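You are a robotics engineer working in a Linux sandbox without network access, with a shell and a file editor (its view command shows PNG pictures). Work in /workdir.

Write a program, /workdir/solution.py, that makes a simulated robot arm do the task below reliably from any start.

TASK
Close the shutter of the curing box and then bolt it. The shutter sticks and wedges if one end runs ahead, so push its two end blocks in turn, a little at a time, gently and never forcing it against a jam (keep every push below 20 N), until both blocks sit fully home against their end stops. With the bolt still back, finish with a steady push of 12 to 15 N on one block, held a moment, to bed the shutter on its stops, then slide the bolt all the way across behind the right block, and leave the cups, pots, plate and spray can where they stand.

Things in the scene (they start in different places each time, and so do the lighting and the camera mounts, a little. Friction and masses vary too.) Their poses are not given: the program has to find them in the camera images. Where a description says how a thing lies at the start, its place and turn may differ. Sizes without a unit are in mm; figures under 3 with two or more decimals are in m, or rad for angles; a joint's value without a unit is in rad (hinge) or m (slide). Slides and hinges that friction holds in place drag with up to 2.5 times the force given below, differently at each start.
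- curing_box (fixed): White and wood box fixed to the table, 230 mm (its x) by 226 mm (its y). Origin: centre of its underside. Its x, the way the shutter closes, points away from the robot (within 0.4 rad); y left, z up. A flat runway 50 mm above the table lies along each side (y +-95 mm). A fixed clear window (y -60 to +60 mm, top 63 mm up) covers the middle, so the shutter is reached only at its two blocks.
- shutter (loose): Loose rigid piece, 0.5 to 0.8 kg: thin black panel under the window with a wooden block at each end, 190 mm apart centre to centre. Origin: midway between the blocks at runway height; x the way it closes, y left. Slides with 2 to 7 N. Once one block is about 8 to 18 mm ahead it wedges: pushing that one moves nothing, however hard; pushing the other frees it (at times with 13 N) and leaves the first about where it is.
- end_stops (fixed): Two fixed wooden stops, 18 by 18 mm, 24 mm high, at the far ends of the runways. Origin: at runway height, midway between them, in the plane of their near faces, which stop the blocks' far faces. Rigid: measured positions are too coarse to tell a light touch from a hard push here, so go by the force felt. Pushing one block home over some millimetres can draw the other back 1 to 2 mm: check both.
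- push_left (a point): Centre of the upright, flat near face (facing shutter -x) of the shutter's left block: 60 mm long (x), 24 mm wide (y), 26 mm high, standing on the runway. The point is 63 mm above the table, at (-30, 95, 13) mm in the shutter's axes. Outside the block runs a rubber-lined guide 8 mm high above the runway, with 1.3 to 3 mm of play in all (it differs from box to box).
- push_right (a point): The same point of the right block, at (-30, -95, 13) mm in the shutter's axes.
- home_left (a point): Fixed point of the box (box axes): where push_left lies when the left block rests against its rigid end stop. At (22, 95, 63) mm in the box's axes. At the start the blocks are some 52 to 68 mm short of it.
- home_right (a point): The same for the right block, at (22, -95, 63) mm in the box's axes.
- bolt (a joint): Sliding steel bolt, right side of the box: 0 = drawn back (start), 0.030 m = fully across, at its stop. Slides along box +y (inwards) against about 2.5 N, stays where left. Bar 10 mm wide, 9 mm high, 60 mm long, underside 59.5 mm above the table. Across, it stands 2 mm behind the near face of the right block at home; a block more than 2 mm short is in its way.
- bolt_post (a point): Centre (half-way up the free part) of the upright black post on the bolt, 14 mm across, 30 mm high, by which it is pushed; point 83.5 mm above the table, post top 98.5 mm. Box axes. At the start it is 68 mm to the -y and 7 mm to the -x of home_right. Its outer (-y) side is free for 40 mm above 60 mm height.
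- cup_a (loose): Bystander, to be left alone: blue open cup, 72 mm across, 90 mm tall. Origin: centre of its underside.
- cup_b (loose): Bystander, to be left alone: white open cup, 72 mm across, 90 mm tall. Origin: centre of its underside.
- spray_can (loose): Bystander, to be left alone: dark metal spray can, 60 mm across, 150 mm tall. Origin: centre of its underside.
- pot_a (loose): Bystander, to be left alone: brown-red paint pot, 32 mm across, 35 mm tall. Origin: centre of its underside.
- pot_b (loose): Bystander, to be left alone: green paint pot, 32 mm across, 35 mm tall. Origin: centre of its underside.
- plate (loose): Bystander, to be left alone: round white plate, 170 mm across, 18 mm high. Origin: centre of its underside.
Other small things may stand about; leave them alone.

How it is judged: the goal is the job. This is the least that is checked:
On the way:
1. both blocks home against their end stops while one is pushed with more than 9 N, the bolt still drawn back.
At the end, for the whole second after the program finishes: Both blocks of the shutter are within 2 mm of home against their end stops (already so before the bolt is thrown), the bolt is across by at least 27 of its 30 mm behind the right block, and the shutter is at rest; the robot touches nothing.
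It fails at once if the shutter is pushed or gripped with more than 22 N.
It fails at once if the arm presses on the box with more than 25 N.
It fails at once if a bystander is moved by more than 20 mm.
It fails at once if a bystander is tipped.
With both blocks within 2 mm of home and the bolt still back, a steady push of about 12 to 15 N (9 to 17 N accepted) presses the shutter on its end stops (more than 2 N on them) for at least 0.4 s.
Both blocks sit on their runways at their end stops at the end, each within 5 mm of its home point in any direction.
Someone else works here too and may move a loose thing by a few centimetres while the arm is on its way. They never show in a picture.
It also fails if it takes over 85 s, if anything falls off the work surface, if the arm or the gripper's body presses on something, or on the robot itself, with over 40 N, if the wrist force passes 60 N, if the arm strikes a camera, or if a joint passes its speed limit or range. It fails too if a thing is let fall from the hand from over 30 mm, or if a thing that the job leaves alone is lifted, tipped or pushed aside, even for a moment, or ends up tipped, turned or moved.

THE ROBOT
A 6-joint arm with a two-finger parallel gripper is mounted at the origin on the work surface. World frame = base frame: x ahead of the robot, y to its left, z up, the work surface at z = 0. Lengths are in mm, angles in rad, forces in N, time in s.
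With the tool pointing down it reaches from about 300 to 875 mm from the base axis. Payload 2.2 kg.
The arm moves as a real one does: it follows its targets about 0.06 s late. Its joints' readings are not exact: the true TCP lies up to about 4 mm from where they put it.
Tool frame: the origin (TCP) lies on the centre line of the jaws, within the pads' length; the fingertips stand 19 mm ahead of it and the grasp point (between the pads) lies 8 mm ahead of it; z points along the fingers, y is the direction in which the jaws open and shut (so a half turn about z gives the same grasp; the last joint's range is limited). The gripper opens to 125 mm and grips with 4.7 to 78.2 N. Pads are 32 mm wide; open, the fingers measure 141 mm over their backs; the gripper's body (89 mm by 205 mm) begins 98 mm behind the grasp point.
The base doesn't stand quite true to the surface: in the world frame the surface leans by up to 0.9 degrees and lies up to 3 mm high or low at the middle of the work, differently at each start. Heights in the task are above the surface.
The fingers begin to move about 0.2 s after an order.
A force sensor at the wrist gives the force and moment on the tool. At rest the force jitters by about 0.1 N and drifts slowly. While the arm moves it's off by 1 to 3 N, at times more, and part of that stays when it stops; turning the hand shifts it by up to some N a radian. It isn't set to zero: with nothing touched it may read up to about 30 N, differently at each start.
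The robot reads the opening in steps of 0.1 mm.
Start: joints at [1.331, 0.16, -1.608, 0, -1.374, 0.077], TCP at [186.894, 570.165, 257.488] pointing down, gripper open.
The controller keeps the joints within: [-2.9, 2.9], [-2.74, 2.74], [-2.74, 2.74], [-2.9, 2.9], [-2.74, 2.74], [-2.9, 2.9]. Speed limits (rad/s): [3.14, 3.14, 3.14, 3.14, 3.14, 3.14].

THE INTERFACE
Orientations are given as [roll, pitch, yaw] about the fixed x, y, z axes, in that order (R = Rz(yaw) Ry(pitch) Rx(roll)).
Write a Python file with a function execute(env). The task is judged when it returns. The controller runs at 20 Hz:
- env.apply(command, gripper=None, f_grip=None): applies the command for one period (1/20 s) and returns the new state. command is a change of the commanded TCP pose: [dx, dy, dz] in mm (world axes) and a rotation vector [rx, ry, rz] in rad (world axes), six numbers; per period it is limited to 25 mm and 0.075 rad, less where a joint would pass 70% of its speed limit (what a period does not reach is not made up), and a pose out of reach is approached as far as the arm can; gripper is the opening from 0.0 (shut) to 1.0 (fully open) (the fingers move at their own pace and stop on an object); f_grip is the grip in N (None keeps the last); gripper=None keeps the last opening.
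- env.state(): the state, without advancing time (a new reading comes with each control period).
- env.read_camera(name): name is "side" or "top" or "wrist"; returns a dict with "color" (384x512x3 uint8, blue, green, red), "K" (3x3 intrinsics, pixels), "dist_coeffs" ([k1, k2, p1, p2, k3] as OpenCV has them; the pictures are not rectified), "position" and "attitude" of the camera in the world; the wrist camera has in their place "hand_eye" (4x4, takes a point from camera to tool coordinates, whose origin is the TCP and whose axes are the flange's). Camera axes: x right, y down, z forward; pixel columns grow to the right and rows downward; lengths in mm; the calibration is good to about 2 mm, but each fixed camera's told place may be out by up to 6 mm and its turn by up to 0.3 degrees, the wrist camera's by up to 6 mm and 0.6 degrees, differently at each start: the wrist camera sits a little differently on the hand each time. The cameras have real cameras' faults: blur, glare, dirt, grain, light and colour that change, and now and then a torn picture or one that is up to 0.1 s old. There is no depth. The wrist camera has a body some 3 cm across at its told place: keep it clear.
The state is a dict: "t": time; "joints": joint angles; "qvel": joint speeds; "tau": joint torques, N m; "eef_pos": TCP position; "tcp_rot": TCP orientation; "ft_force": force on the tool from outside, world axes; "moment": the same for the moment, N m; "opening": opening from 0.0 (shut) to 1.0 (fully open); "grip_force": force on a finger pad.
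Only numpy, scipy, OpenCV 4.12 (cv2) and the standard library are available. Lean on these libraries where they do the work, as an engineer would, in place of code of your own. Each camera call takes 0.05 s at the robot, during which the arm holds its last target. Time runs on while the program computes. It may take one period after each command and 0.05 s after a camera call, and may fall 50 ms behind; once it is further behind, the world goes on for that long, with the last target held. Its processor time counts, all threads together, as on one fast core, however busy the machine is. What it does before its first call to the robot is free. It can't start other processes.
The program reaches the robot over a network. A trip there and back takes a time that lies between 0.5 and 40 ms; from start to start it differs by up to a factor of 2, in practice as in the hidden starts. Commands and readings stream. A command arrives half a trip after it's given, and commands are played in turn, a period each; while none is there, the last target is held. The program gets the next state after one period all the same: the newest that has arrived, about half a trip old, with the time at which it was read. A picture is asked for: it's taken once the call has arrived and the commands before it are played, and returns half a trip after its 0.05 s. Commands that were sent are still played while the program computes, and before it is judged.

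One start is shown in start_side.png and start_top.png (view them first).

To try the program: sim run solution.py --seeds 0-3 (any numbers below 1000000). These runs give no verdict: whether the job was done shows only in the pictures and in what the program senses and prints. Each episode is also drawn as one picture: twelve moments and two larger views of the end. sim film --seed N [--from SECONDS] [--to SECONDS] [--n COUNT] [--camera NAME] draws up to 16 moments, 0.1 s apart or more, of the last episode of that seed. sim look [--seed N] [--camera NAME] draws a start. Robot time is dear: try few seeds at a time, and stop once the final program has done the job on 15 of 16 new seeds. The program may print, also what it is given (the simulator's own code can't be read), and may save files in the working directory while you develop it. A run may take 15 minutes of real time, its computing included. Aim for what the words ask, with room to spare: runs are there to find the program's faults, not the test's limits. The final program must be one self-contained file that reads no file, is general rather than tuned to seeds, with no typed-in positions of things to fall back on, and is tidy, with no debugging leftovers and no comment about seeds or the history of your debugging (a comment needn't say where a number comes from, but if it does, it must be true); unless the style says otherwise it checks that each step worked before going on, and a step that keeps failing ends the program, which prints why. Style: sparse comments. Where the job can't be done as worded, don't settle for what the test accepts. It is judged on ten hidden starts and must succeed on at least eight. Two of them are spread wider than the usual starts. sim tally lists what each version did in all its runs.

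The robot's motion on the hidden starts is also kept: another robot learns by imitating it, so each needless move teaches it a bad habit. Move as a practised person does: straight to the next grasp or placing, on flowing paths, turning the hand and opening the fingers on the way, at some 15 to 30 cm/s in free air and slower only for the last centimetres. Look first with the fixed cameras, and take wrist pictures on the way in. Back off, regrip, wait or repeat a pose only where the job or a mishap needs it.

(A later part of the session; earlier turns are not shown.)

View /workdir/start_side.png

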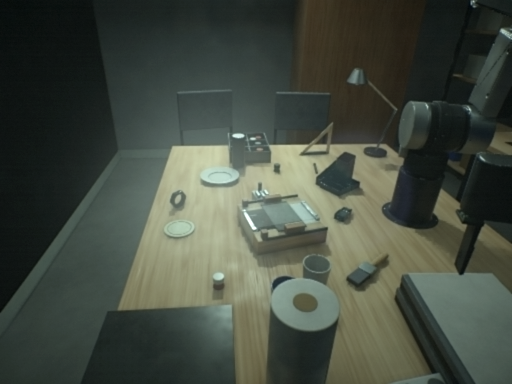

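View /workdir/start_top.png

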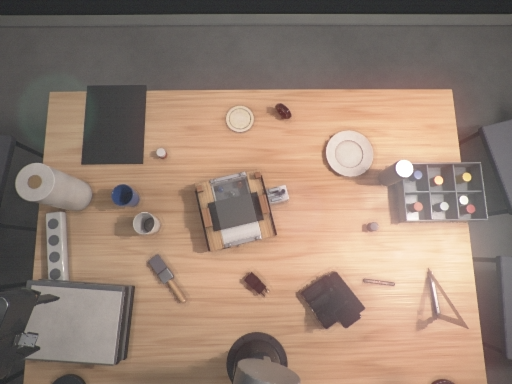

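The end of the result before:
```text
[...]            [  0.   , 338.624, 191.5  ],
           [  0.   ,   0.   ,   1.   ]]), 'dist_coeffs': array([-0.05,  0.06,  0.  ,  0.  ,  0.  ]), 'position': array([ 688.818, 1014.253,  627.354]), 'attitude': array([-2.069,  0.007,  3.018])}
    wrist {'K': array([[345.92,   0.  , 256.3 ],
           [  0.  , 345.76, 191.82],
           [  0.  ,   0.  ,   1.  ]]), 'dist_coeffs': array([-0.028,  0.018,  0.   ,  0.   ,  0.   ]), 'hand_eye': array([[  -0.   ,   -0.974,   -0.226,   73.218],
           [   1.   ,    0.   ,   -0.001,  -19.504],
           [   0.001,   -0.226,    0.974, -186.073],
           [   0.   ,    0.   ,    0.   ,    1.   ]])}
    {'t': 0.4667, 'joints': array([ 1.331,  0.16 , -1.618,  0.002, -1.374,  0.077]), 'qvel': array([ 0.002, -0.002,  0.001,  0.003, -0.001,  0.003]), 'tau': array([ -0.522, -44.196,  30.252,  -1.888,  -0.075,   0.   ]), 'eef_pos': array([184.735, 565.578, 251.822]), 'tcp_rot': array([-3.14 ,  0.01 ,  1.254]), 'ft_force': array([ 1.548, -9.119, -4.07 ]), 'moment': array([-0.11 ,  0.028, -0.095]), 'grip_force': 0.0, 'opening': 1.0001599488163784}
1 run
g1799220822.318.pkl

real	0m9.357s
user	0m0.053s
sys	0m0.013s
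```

```bash
cd /workdir; mv data/g*.pkl data/g_1.pkl; cat > util.py <<'E'
import numpy as np,cv2,pickle
from scipy.spatial.transform import Rotation as Rot
def pose(p,rpy):
    T=np.eye(4);T[:3,:3]=Rot.from_euler('xyz',rpy).as_matrix();T[:3,3]=p;return T
def proj(c,T,P):
    Ti=np.linalg.inv(T);Q=P.reshape(-1,3)@Ti[:3,:3].T+Ti[:3,3]
    return cv2.projectPoints(Q,np.zeros(3),np.zeros(3),c['K'],c['dist_coeffs'])[0].reshape(P.shape[:-1]+(2,))
def rect(c,T,cx,cy,z,half,res,yaw=0):
    g=np.arange(half,-half-1e-6,-res);X,Y=np.meshgrid(g,g,indexing='ij')
    co,si=np.cos(yaw),np.sin(yaw)
    P=np.stack([cx+co*X-si*Y,cy+si*X+co*Y,z+0*X],-1);u=proj(c,T,P).astype('f4')
    return cv2.remap(c['color'],u,None,cv2.INTER_CUBIC)
E
python3 -c "
from util import *
d=pickle.load(open('data/g_1.pkl','rb'));c=d['top'][0]
cv2.imwrite('/tmp/a.png',rect(c,pose(c['position'],c['attitude']),500,100,55,400,1))"
```

View /tmp/a.png

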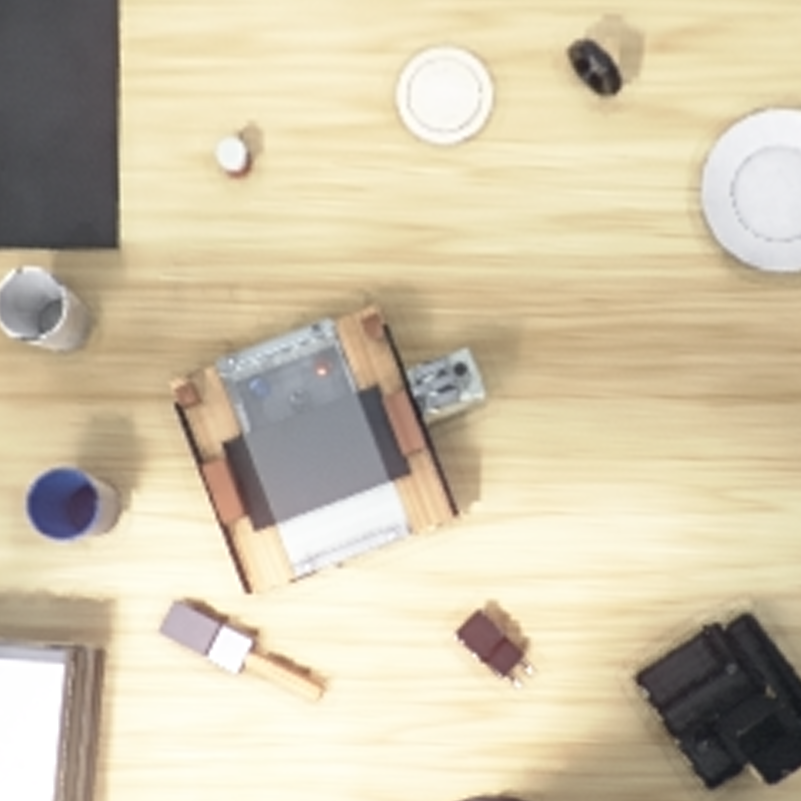

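```bash
cd /workdir; cat > ex1.py <<'E'
import pickle,time,numpy as np,os
from scipy.spatial.transform import Rotation as Rot
def execute(env):
    L=[];S=[]
    s=env.state();p=np.array(s['eef_pos']);R=Rot.from_euler('xyz',s['tcp_rot'])
    def go(q,yaw,n,g=None):
        nonlocal p,R
        R1=Rot.from_euler('xyz',[np.pi,0,yaw]);rv=(R1*R.inv()).as_rotvec();d=np.array(q)-p
        u=np.linspace(0,1,n+1);u=np.diff(u**3*(10-15*u+6*u*u))
        for k in u: S.append(env.apply(np.r_[d*k,rv*k],gripper=g))
        p=np.array(q,float);R=R1
        for k in range(5): S.append(env.apply(np.zeros(6)))
        L.append((env.read_camera('wrist'),env.state()))
        print(env.state()['eef_pos'],q,env.state()['tcp_rot'])
    L.append((env.read_camera('wrist'),env.state()))
    go([430,180,230],.35,45)
    go([430,180,150],.35,15)
    go([370,245,130],.35,25,0.)
    go([435,65,130],.35,25,0.)
    pickle.dump((L,S),open('data/ex1.pkl','wb'))
E
sim run ex1.py --seeds 1; python3 -c "
from util import *
L,S=pickle.load(open('data/ex1.pkl','rb'))
I=[cv2.resize(c['color'],None,fx=1.7,fy=1.7,interpolation=cv2.INTER_CUBIC) for c,s in L[1:]]
cv2.imwrite('/tmp/a.png',np.vstack([np.hstack(I[:2]),np.hstack(I[2:])]))
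np.set_printoptions(precision=2,suppress=True)
for s in S[::3]:print(round(s['t'],2),s['eef_pos'],s['ft_force'],round(s['opening'],2))"
```

View /tmp/a.png

```text
seed 1: ran (8.2 s)
  peaks (forces smoothed over 0.04 s; joint_speed as a share of its limit): {'wrist_N': 2.09, 'joint_speed': 0.24}
  printed:
    [432.11949948 184.56207932 235.69619601] [430, 180, 230] [ 3.13948928 -0.01040867  0.35076696]
    [432.24027295 184.89163726 155.6467765 ] [430, 180, 150] [ 3.14013467 -0.01063522  0.35080792]
    [372.33440419 249.55284014 135.71400589] [370, 245, 130] [ 3.13972108 -0.01055035  0.35028217]
    [437.06647464  69.40168345 135.63563663] [435, 65, 130] [ 3.13992588 -0.01037599  0.350055  ]
seed 1 drawn, picture: /workdir/pics/film_2_1.png
1 run
0.12 [184.76 565.58 251.83] [ 1.81 -9.31 -4.23] 1.0
0.27 [184.75 565.54 252.15] [ 1.5  -9.2  -4.71] 1.0
0.42 [188.65 563.52 255.51] [ 1.47 -8.14 -3.5 ] 1.0
0.57 [197.6  551.29 255.76] [ 1.81 -7.57 -3.2 ] 1.0
0.72 [212.57 528.78 255.05] [ 1.72 -8.63 -5.56] 1.0
0.87 [232.97 496.72 253.61] [ 0.84 -8.46 -5.12] 1.0
1.02 [258.41 456.65 251.74] [ 1.27 -9.69 -3.43] 1.0
1.17 [287.37 411.03 249.51] [-0.56 -9.98 -6.11] 1.0
1.32 [317.91 362.94 247.06] [ 1.43 -9.6  -2.68] 1.0
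1.47 [347.87 315.74 244.53] [ 2.1  -8.31 -5.53] 1.0
1.62 [375.17 272.68 242.09] [ 0.32 -7.94 -5.64] 1.0
1.77 [397.97 236.62 240.03] [ 0.73 -9.27 -4.25] 1.0
1.92 [414.42 209.23 238.12] [ 1.78 -9.96 -3.48] 1.0
2.07 [424.79 192.01 236.4 ] [ 1.22 -9.8  -4.31] 1.0
2.22 [430.64 185.28 235.98] [ 1.87 -9.9  -4.67] 1.0
2.37 [431.87 184.39 235.71] [ 1.49 -9.33 -4.32] 1.0
2.52 [432.04 184.54 235.73] [ 0.97 -9.24 -4.25] 1.0
2.75 [432.19 184.58 235.66] [ 1.23 -9.38 -4.09] 1.0
2.9 [434.77 186.02 232.31] [ 1.4  -8.9  -1.96] 1.0
3.05 [433.14 185.23 207.9 ] [  0.84 -10.71  -4.7 ] 1.0
3.2 [431.82 184.65 177.33] [ 2.34 -9.31 -6.09] 1.0
3.35 [430.74 184.09 157.2 ] [  0.31 -10.21  -5.91] 1.0
3.5 [432.18 184.84 155.37] [ 1.38 -9.   -3.77] 1.0
3.65 [432.12 184.83 155.38] [ 1.33 -9.2  -4.77] 1.0
3.88 [432.32 184.82 155.75] [ 1.37 -8.82 -4.34] 1.0
4.03 [431.05 186.56 155.64] [ 0.95 -9.59 -4.16] 0.91
4.17 [423.39 194.19 152.83] [ 1.72 -9.93 -4.04] 0.6
4.33 [411.54 207.01 148.9 ] [ 1.7  -9.75 -4.08] 0.27
4.47 [397.92 221.73 144.41] [ 1.31 -9.22 -3.86] 0.02
4.62 [385.34 235.33 140.22] [ 2.11 -9.27 -4.17] 0.0
4.78 [376.48 244.92 137.21] [ 1.03 -9.19 -4.09] 0.0
4.92 [372.58 249.18 135.84] [ 0.81 -9.04 -4.49] 0.0
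5.08 [372.35 249.53 135.71] [ 1.35 -9.49 -4.19] 0.0
5.22 [372.31 249.55 135.7 ] [ 1.25 -9.48 -4.22] 0.0
5.46 [372.33 249.53 135.73] [ 1.34 -9.14 -4.27] 0.0
5.61 [374.55 243.29 135.7 ] [ 0.61 -7.66 -4.5 ] 0.0
5.76 [382.65 222.4  135.77] [ 0.25 -7.62 -4.74] 0.0
5.91 [395.29 188.6  135.99] [-0.06 -7.76 -5.04] 0.0
6.06 [409.8  148.12 136.07] [  1.63 -10.35  -2.9 ] 0.0
6.21 [421.86 109.4  135.27] [ 1.07 -9.56 -3.88] 0.0
6.36 [431.08  81.71 135.1 ] [ 1.46 -9.98 -4.58] 0.0
6.51 [435.57  69.61 135.12] [  1.85 -10.49  -4.27] 0.0
6.66 [436.6   69.17 135.48] [ 1.06 -9.01 -4.38] 0.0
6.81 [436.85  69.18 135.62] [ 1.37 -9.22 -4.38] 0.0
```

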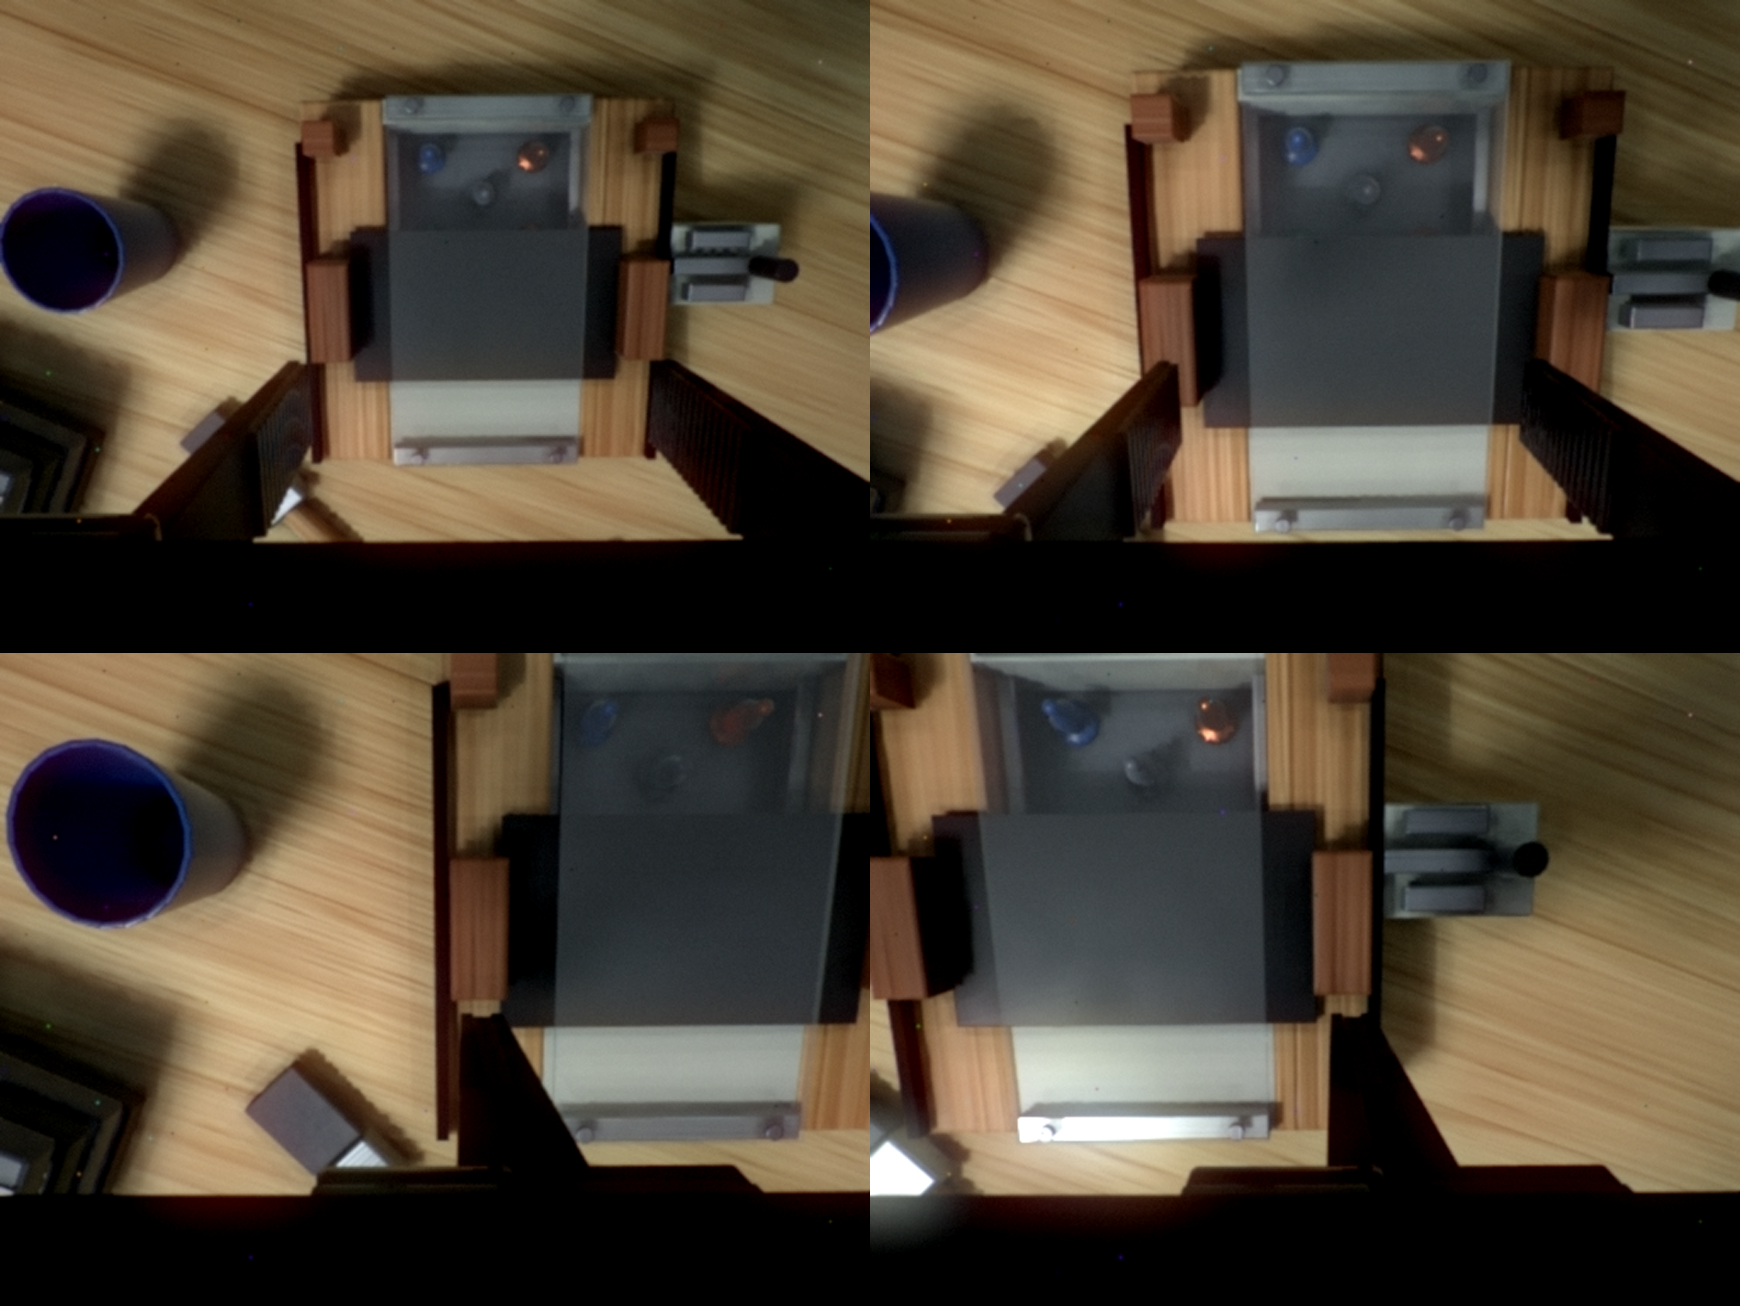

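```bash
cd /workdir; cat > v.py <<'E'
from util import *
L,S=pickle.load(open('data/ex1.pkl','rb'))
print(L[0][1]['t'],L[0][1]['eef_pos'])
out=[]
for i,op in ((0,62.5),(1,62.5),(3,0)):
    c=L[i][0];im=(255*(c['color']/255.)**.45).astype('u1')[190:340,60:500]
    k=4;im=cv2.resize(im,None,fx=k,fy=k,interpolation=cv2.INTER_CUBIC)
    for sg in(1,-1):
      for x in(16,-16):
        for z in(19,-19):
          for y in (op,op+8):
            u=proj(c,c['hand_eye'],np.array([[x,sg*y,z]],float))[0]
            cv2.circle(im,(int((u[0]-60+.5)*k),int((u[1]-190+.5)*k)),2,(0,255,0) if z>0 else (0,255,255),-1)
    out.append(im)
cv2.imwrite('/tmp/a.png',np.vstack(out))
c,s=L[1];T=pose(s['eef_pos'],s['tcp_rot'])@c['hand_eye']
cv2.imwrite('/tmp/b.png',(255*(rect(c,T,450,184,50,200,1/3,.35)/255.)**.6).astype('u1'))
E
python3 v.py
```

View /tmp/a.png

View /tmp/b.png

```text
0.0667 [184.75903864 565.56541534 251.81835524]
```

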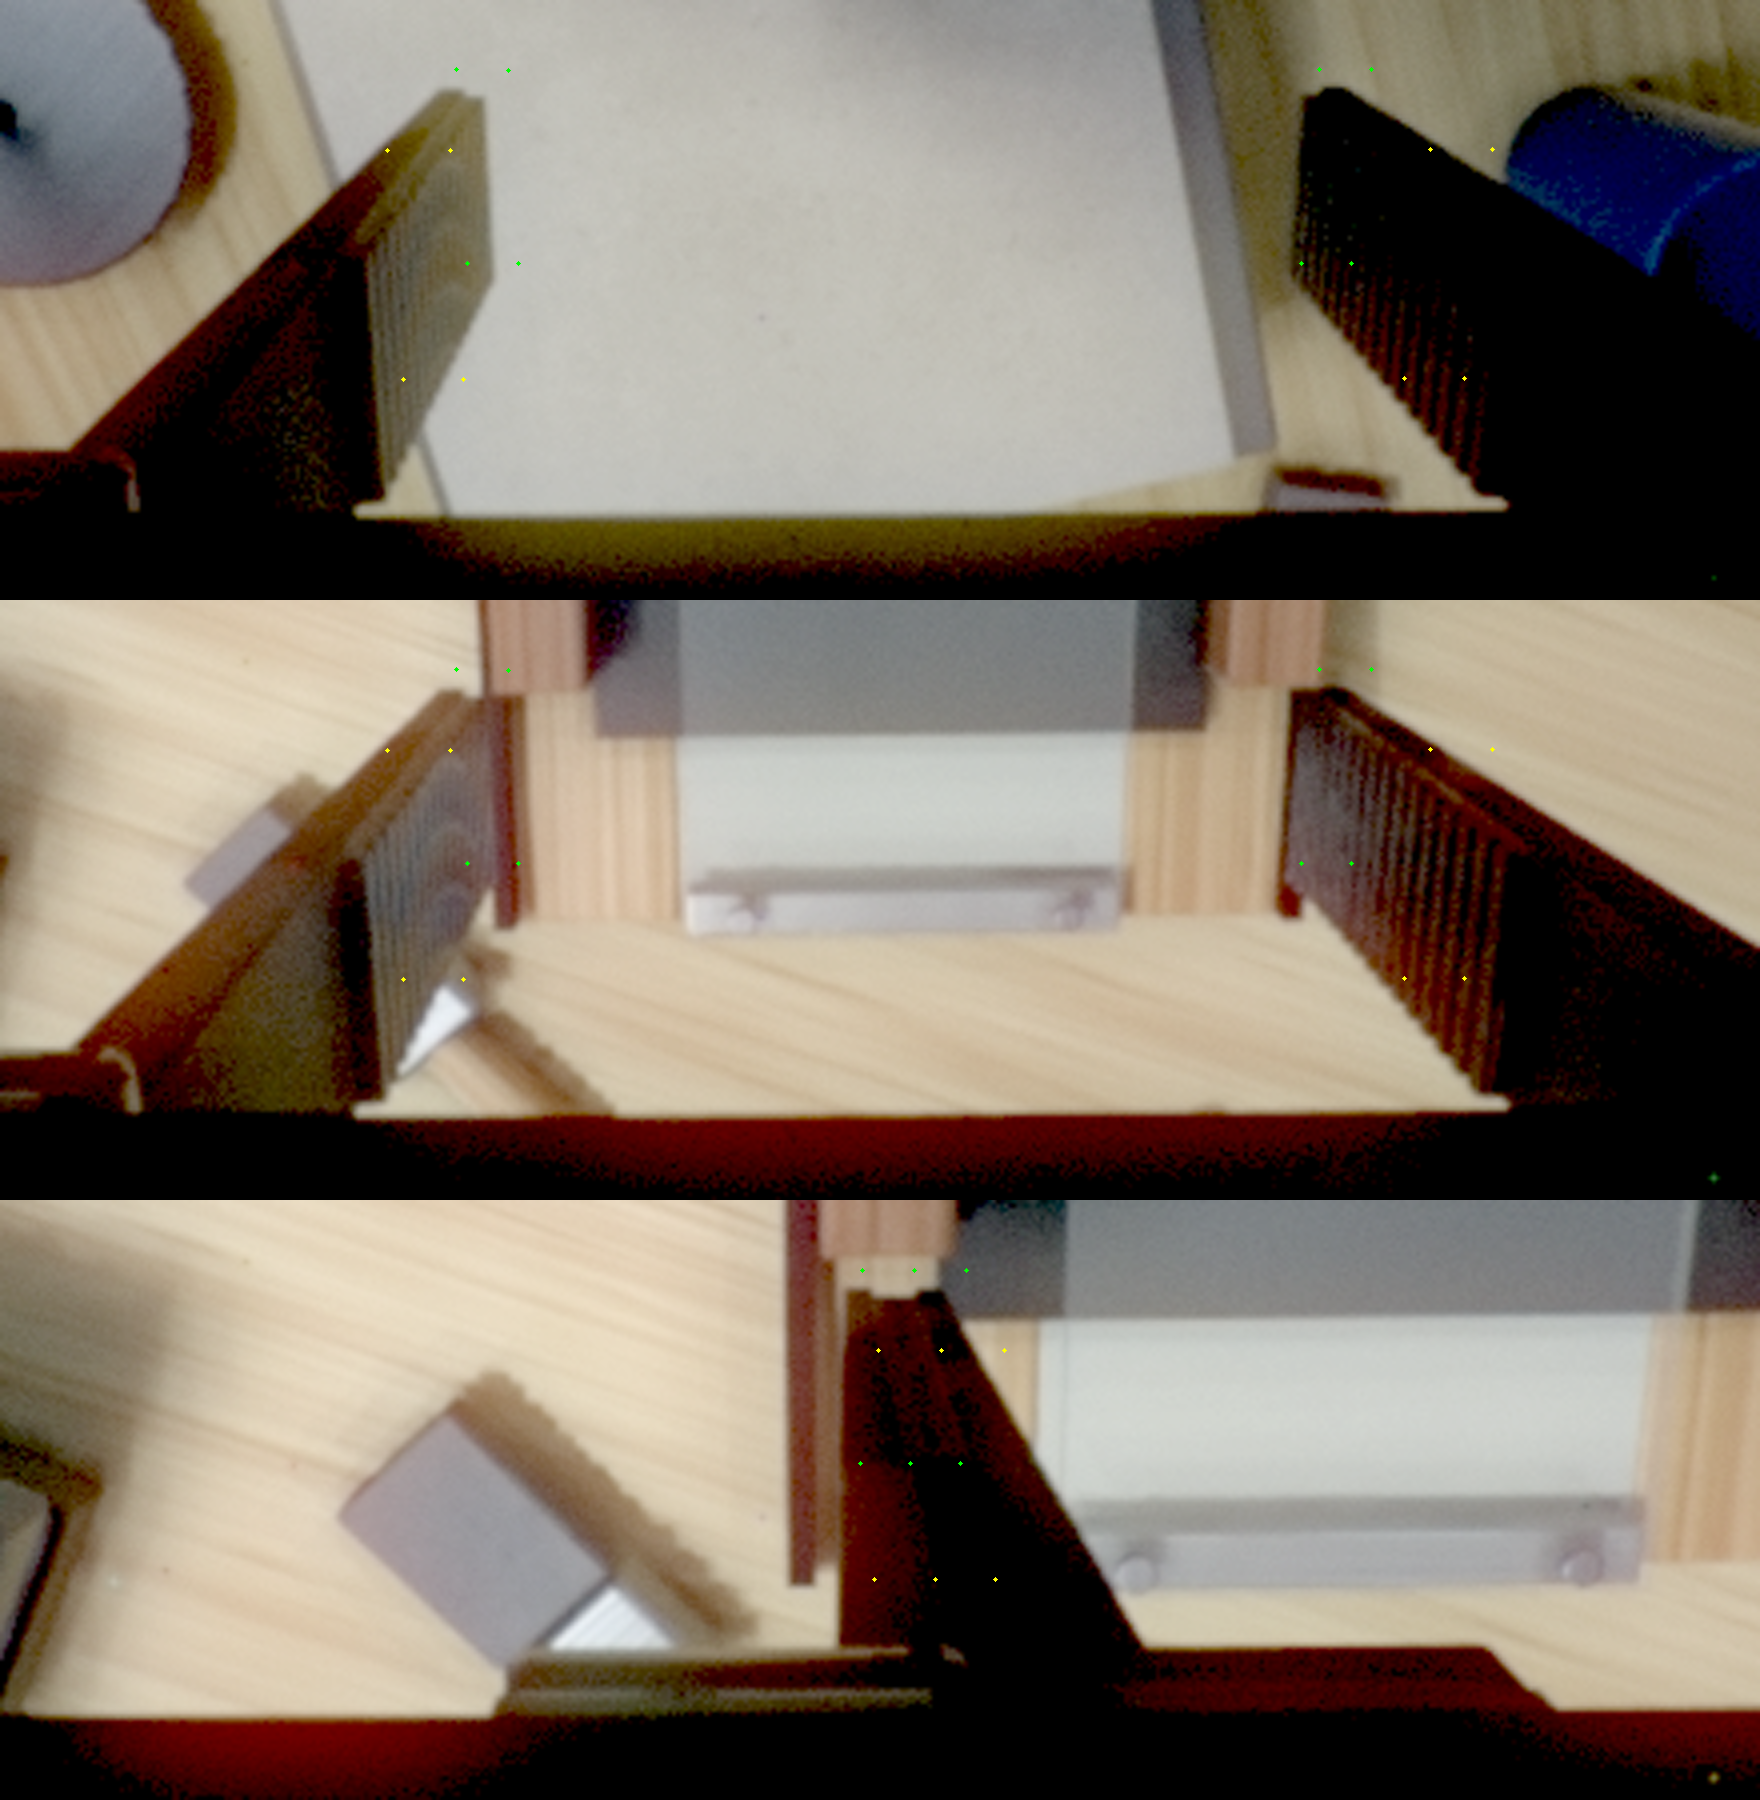

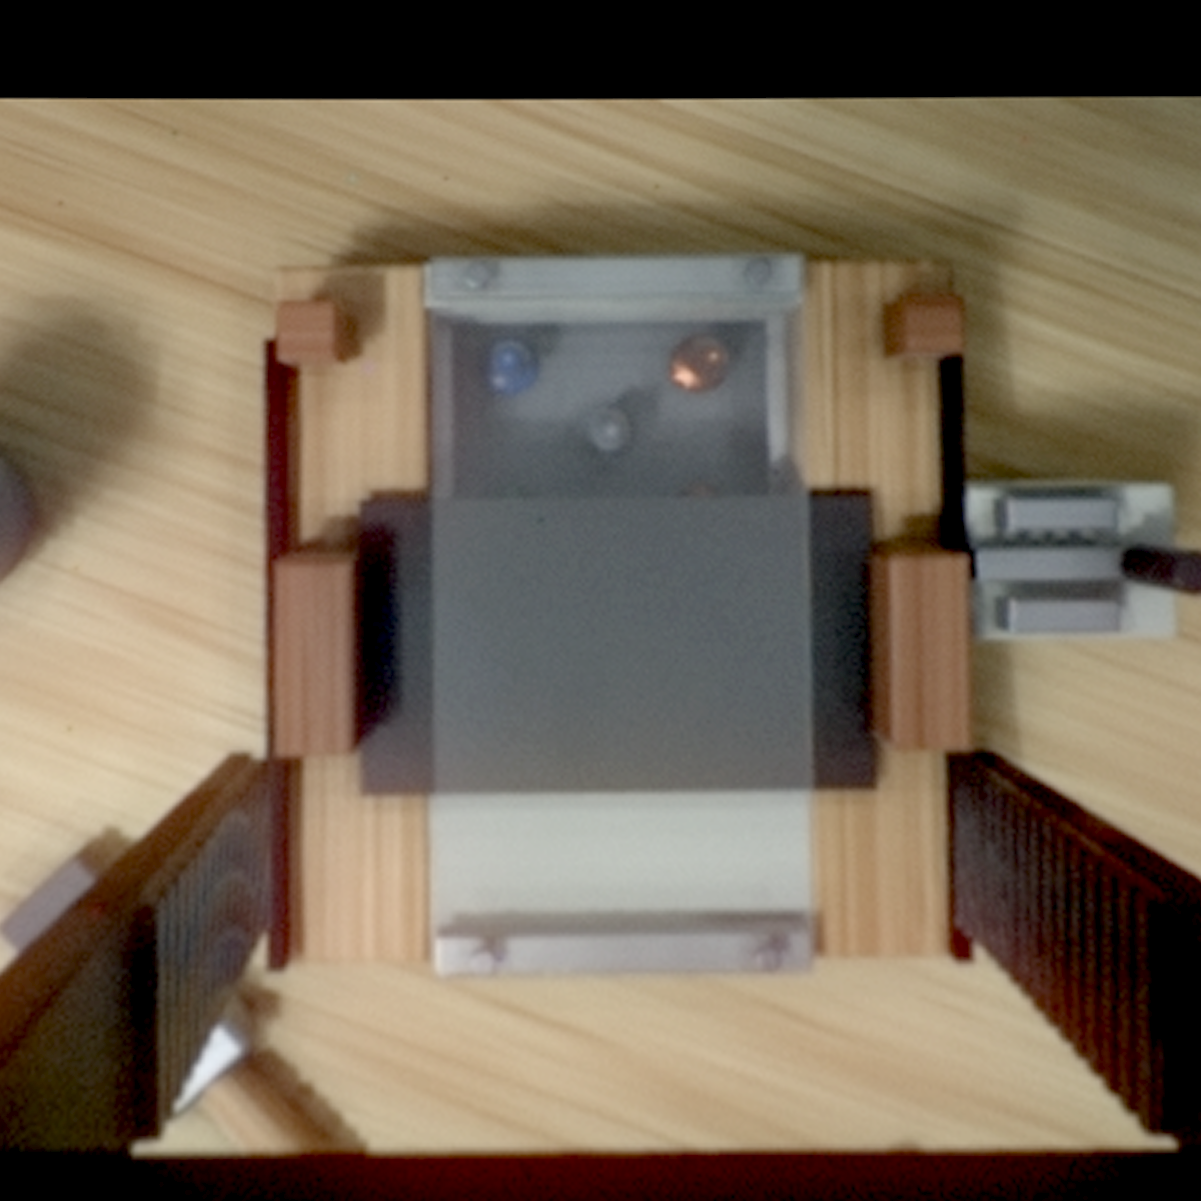

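```bash
cd /workdir; cat > v2.py <<'E'
from util import *
from scipy.optimize import least_squares
L,S=pickle.load(open('data/ex1.pkl','rb'))
# geometry: bundle over the four views
names=dict(s=-8,gi=108,go=114,gz=58,gx0=-115,gx1=85,pn=-42,pf=55,py=83,pz=55,wx0=-115,wx1=115,bx0=-10,bx1=40,by=-180,bz=58,dl=0,sk=0)
def model(g):
    E=[]
    for k in(1,-1):
        E+=[((-110,k*g['gi'],50),(-45,k*g['gi'],50),'gi',k),((35,k*g['gi'],50),(78,k*g['gi'],50),'gi',k),((-110,k*g['go'],58),(-45,k*g['go'],58),'go',k),((45,k*g['go'],58),(75,k*g['go'],58),'go',k)]
        E+=[((-115,k*109.5,58),(-115,k*112,58),'ge',k),((-40,k*60,63),(40,k*60,63),'w',k),((-100,k*60,63),(-60,k*60,63),'w',k)]
        s=g['s']+k*g['sk'];d=g['dl']
        E+=[((s-30,d+k*86,76),(s-30,d+k*104,76),'bn',k),((s+30,d+k*86,76),(s+30,d+k*104,76),'bf',k),((s-27,d+k*107,76),(s+27,d+k*107,76),'bo',k),((s-27,d+k*83,76),(s+27,d+k*83,76),'bi',k)]
        E+=[((82,k*88,74),(82,k*102,74),'sn',k),((100,k*88,74),(100,k*102,74),'sf',k),((84,k*104,74),(98,k*104,74),'so',k)]
        E+=[((s+g['pf'],k*63,g['pz']),(s+g['pf'],k*80,g['pz']),'pf',k),((s+38,d+k*g['py'],g['pz']),(s+g['pf']-2,d+k*g['py'],g['pz']),'py',k)]
    E+=[((g['s']+g['pn']-g['sk']*.8,-78,g['pz']),(g['s']+g['pn']+g['sk']*.8,78,g['pz']),'pn',0),((g['wx0'],-55,63),(g['wx0'],55,63),'w0',0),((g['wx1'],-55,63),(g['wx1'],55,63),'w1',0)]
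    E+=[((g['bx0'],-120,g['bz']),(g['bx0'],-175,g['bz']),'b',0),((g['bx1'],-120,g['bz']),(g['bx1'],-175,g['bz']),'b',0),((-5,g['by'],g['bz']),(35,g['by'],g['bz']),'b',0)]
    return np.array([np.linspace(a,b,8) for a,b,_,_ in E]),[e[2] for e in E]
from scipy.ndimage import map_coordinates
keys=[k for k in names if k not in('gz','gx0','gx1','wx0','wx1','bz')]
x=np.r_[np.zeros(6*4),[names[k] for k in keys]].astype(float)
B0=pose([448,178.5,0],[0,0,.355])
def P(x,i):
    c,s=L[i+1];g=dict(names);g.update(zip(keys,x[24:]));M,n=model(g)
    B=B0@pose(x[6*i:6*i+3],x[6*i+3:6*i+6]/200)
    T=np.linalg.inv(B)@pose(s['eef_pos'],s['tcp_rot'])@c['hand_eye']
    return proj(c,T,M)
for rng in(5,4,3,2.5,2,2):
    obs=[]
    for i in range(4):
        u=P(x,i);t=u[:,-1]-u[:,0];t/=np.linalg.norm(t,axis=1)[:,None];n=np.stack([-t[:,1],t[:,0]],1)[:,None].repeat(8,1)
        im=cv2.GaussianBlur(L[i+1][0]['color'].astype('f4'),(0,0),.8)
        o=np.arange(-rng-.5,rng+.51,.25);q=(u[:,:,None]+n[:,:,None]*o[:,None]).astype('f4')
        pr=np.stack([map_coordinates(im[...,ch],[q[...,1],q[...,0]],order=3) for ch in range(3)],-1)
        gr=np.linalg.norm(pr[:,:,4:]-pr[:,:,:-4],axis=-1);k=gr.argmax(-1);w=(gr.max(-1)>4)&(k>0)&(k<gr.shape[-1]-1)&(u[...,1]<300)
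        obs.append((u+n*o[2:-2][k][...,None],n,w))
    def f(x): return np.concatenate([(((P(x,i)-o[0])*o[1]).sum(-1)*o[2]).ravel() for i,o in enumerate(obs)]+[x[:24]*.03])
    x=least_squares(f,x,loss='cauchy',f_scale=.5).x
print(x[:24].reshape(4,6).round(1),dict(zip(keys,x[24:].round(1))))
out=[]
for i in range(4):
    im=cv2.resize((255*(L[i+1][0]['color']/255.)**.6).astype('u1'),None,fx=3,fy=3,interpolation=cv2.INTER_CUBIC)
    for p in P(x,i).reshape(-1,2): cv2.circle(im,tuple(((p+.5)*3).astype(int).tolist()),1,(0,255,0),-1)
    out.append(im[:960])
cv2.imwrite('/tmp/a.png',np.vstack([out[1],out[3]]))
E
python3 v2.py
```

View /tmp/a.png

```text
[[ 1.4 -0.5  2.2 -0.7 -1.6  1.8]
 [ 3.8 -0.   1.9  1.8 -4.4  2. ]
 [-0.   0.4 -4.   3.8  2.8  0.5]
 [ 2.8  0.3  1.5 -0.8 -2.2  1.6]] {'s': np.float64(-10.3), 'gi': np.float64(107.6), 'go': np.float64(113.6), 'pn': np.float64(-12379460699779.8), 'pf': np.float64(50.6), 'py': np.float64(83.5), 'pz': np.float64(57.1), 'bx0': np.float64(-9.8), 'bx1': np.float64(39.1), 'by': np.float64(-180.3), 'dl': np.float64(0.4), 'sk': np.float64(0.2)}
```

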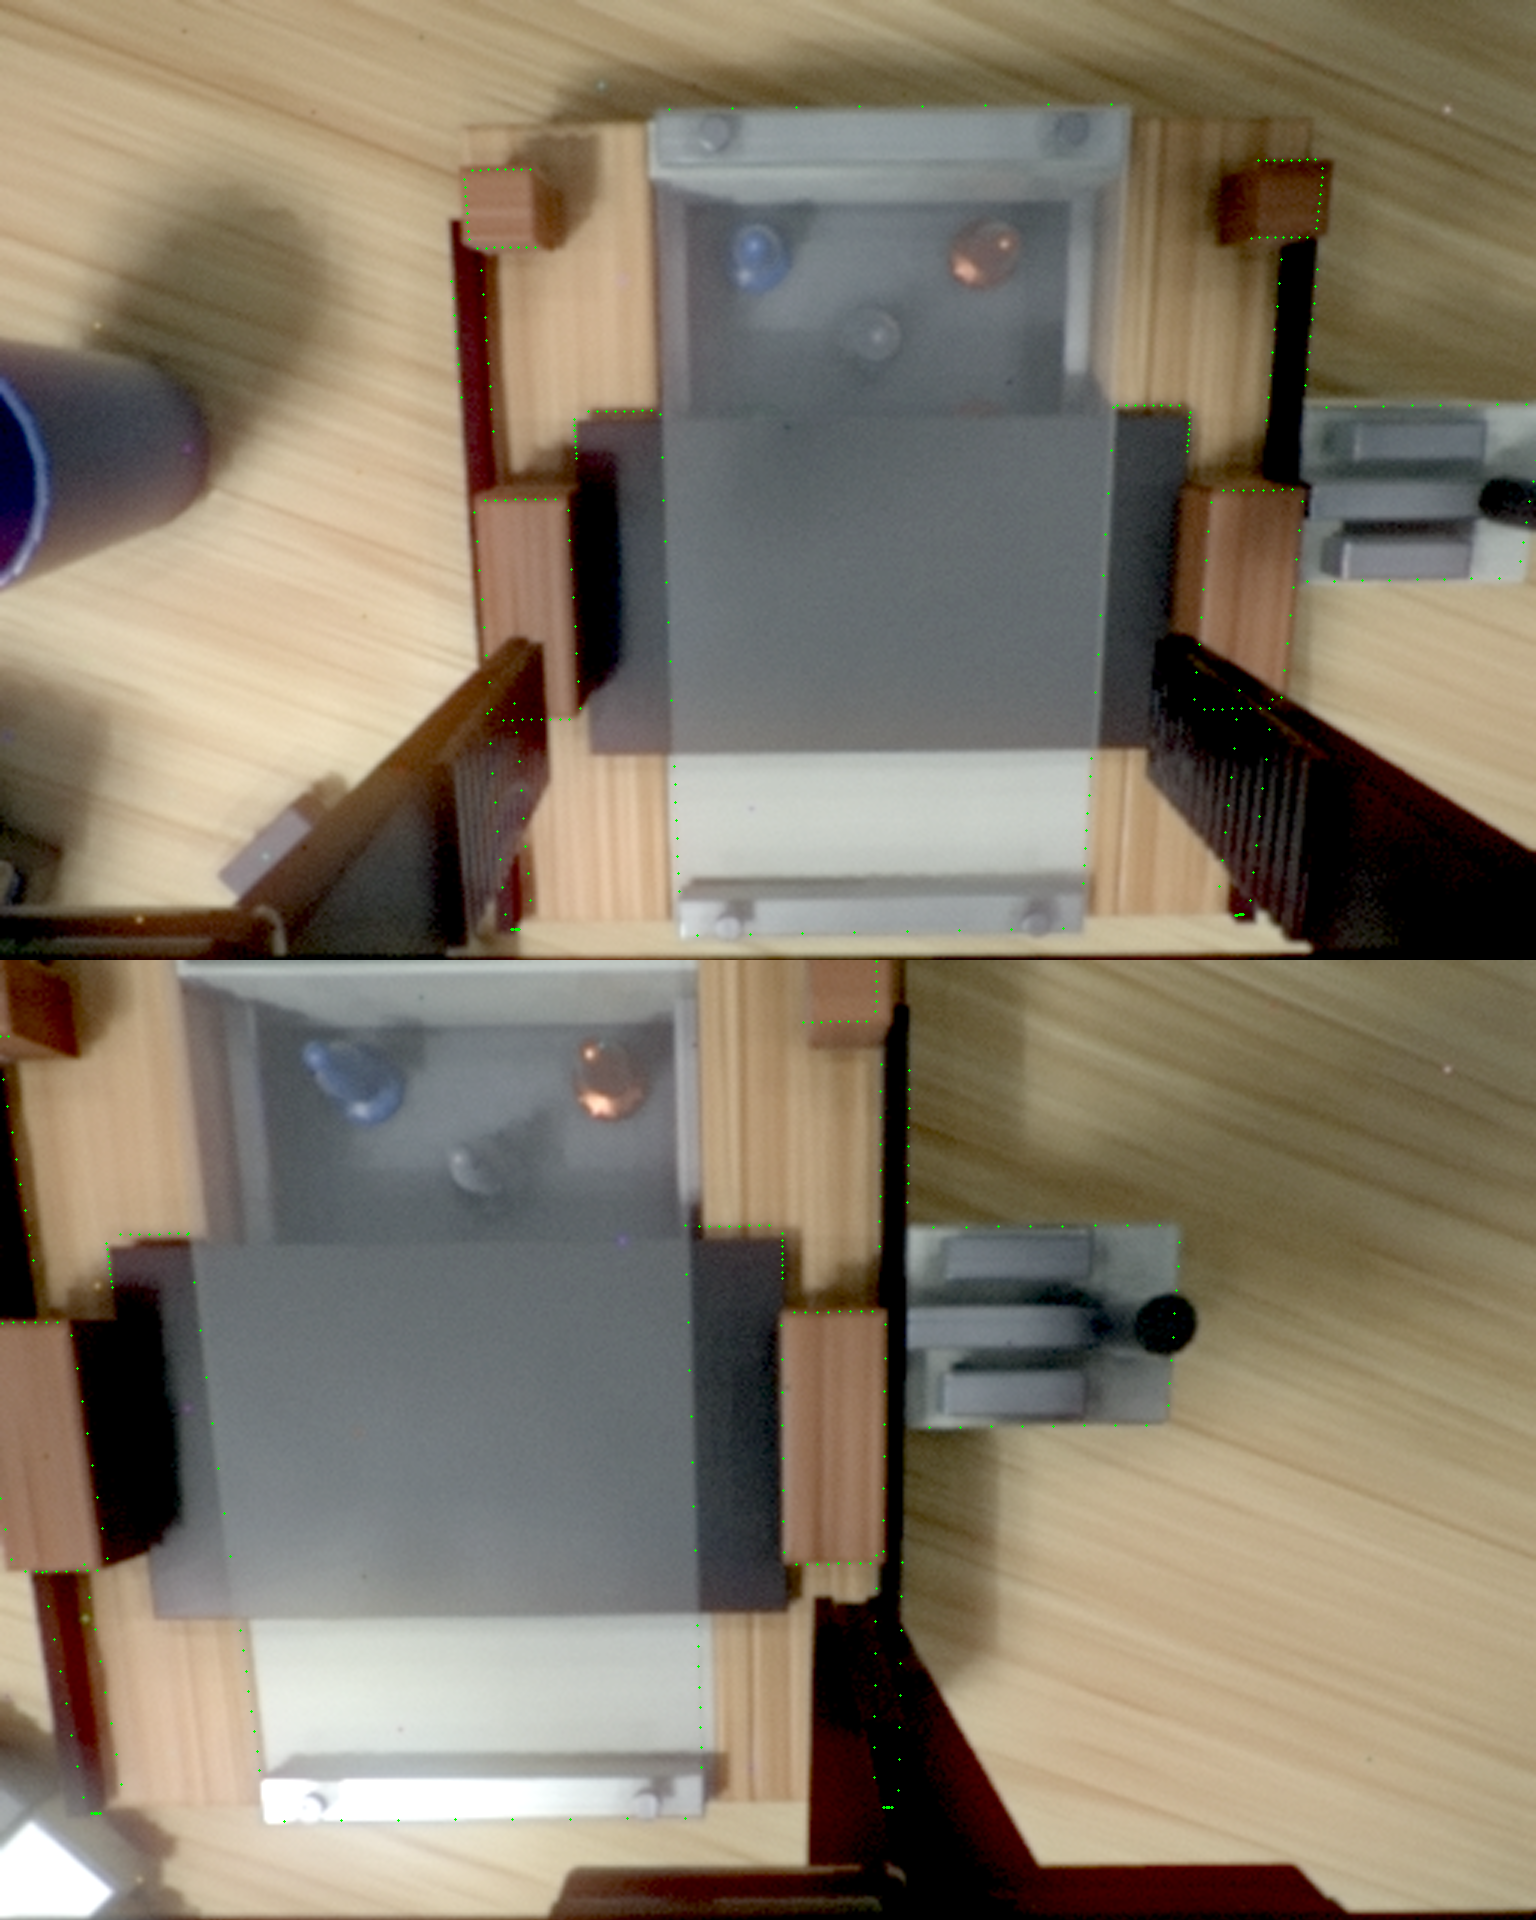

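```bash
cd /workdir; python3 - <<'E'
s=open('v2.py').read()
s=s.replace("pn=-42,pf=55,py=83,pz=55","pn=-47,pf=49,py=83,pz=55,sy=97,wy=60,ge=-115").replace("s=-8,gi=108,go=114","s=-10,gi=108.5,go=114.5")
s=s.replace("(84,k*104,74),(98,k*104,74)","(84,k*(g['sy']+9),74),(98,k*(g['sy']+9),74)").replace("(-115,k*109.5,58),(-115,k*112,58)","(g['ge'],k*110.5,58),(g['ge'],k*112.5,58)")
s=s.replace("((-100,k*60,63),(-60,k*60,63),'w',k)","((-114,k*60,63),(-104,k*60,63),'w',k),((104,k*60,63),(114,k*60,63),'w',k)").replace(",((s-27,d+k*83,76),(s+27,d+k*83,76),'bi',k)","")
s=s.replace("'gx1','wx0','wx1','bz')","'gx1','wy')")
s=s.replace("B=B0@pose(x[6*i:6*i+3],x[6*i+3:6*i+6]/200)","B=B0@pose(x[0:3],x[3:6]/200)").replace("@c['hand_eye']","@pose(x[12+3*i:15+3*i],[0,0,0])@pose(x[6:9],x[9:12]/200)@c['hand_eye']")
s=s.replace("[x[:24]*.03]","[x[:12]*.1,x[12:24]*3,(x[24:]-[names[k] for k in keys])*.05]").replace("B0=pose([448,178.5,0],[0,0,.355])","B0=pose([450,178.5,1],[0,0,.362])")
s=s.replace("&(u[...,1]<300)","&(u[...,1]<300)&(u[...,1]>2)&(u[...,0]>2)&(u[...,0]<509)&~((u[...,1]>208)&(((u[...,0]<190)|(u[...,0]>378)) if i<2 else ((u[...,0]>264)&(u[...,0]<300+(u[...,1]-208)*.6))))")
s=s.replace("x[24:].round(1)","x[24:].round(1).tolist()")
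open('v2.py','w').write(s)
E
python3 v2.py
```

View /tmp/a.png

```text
[[ 1.4  0.8  1.3  3.1 -3.8 -0.5]
 [-1.4  0.8  1.3  1.3  3.2  0.8]
 [ 0.   0.5 -0.1 -0.3 -0.1  0.1]
 [ 0.  -0.1  0.   0.   0.2 -0. ]] {'s': -10.1, 'gi': 107.4, 'go': 113.3, 'pn': -48.5, 'pf': 50.8, 'py': 83.7, 'pz': 56.3, 'sy': 97.2, 'ge': -114.0, 'wx0': -114.2, 'wx1': 114.6, 'bx0': -9.7, 'bx1': 39.3, 'by': -180.8, 'bz': 57.8, 'dl': 0.1, 'sk': 0.5}
```

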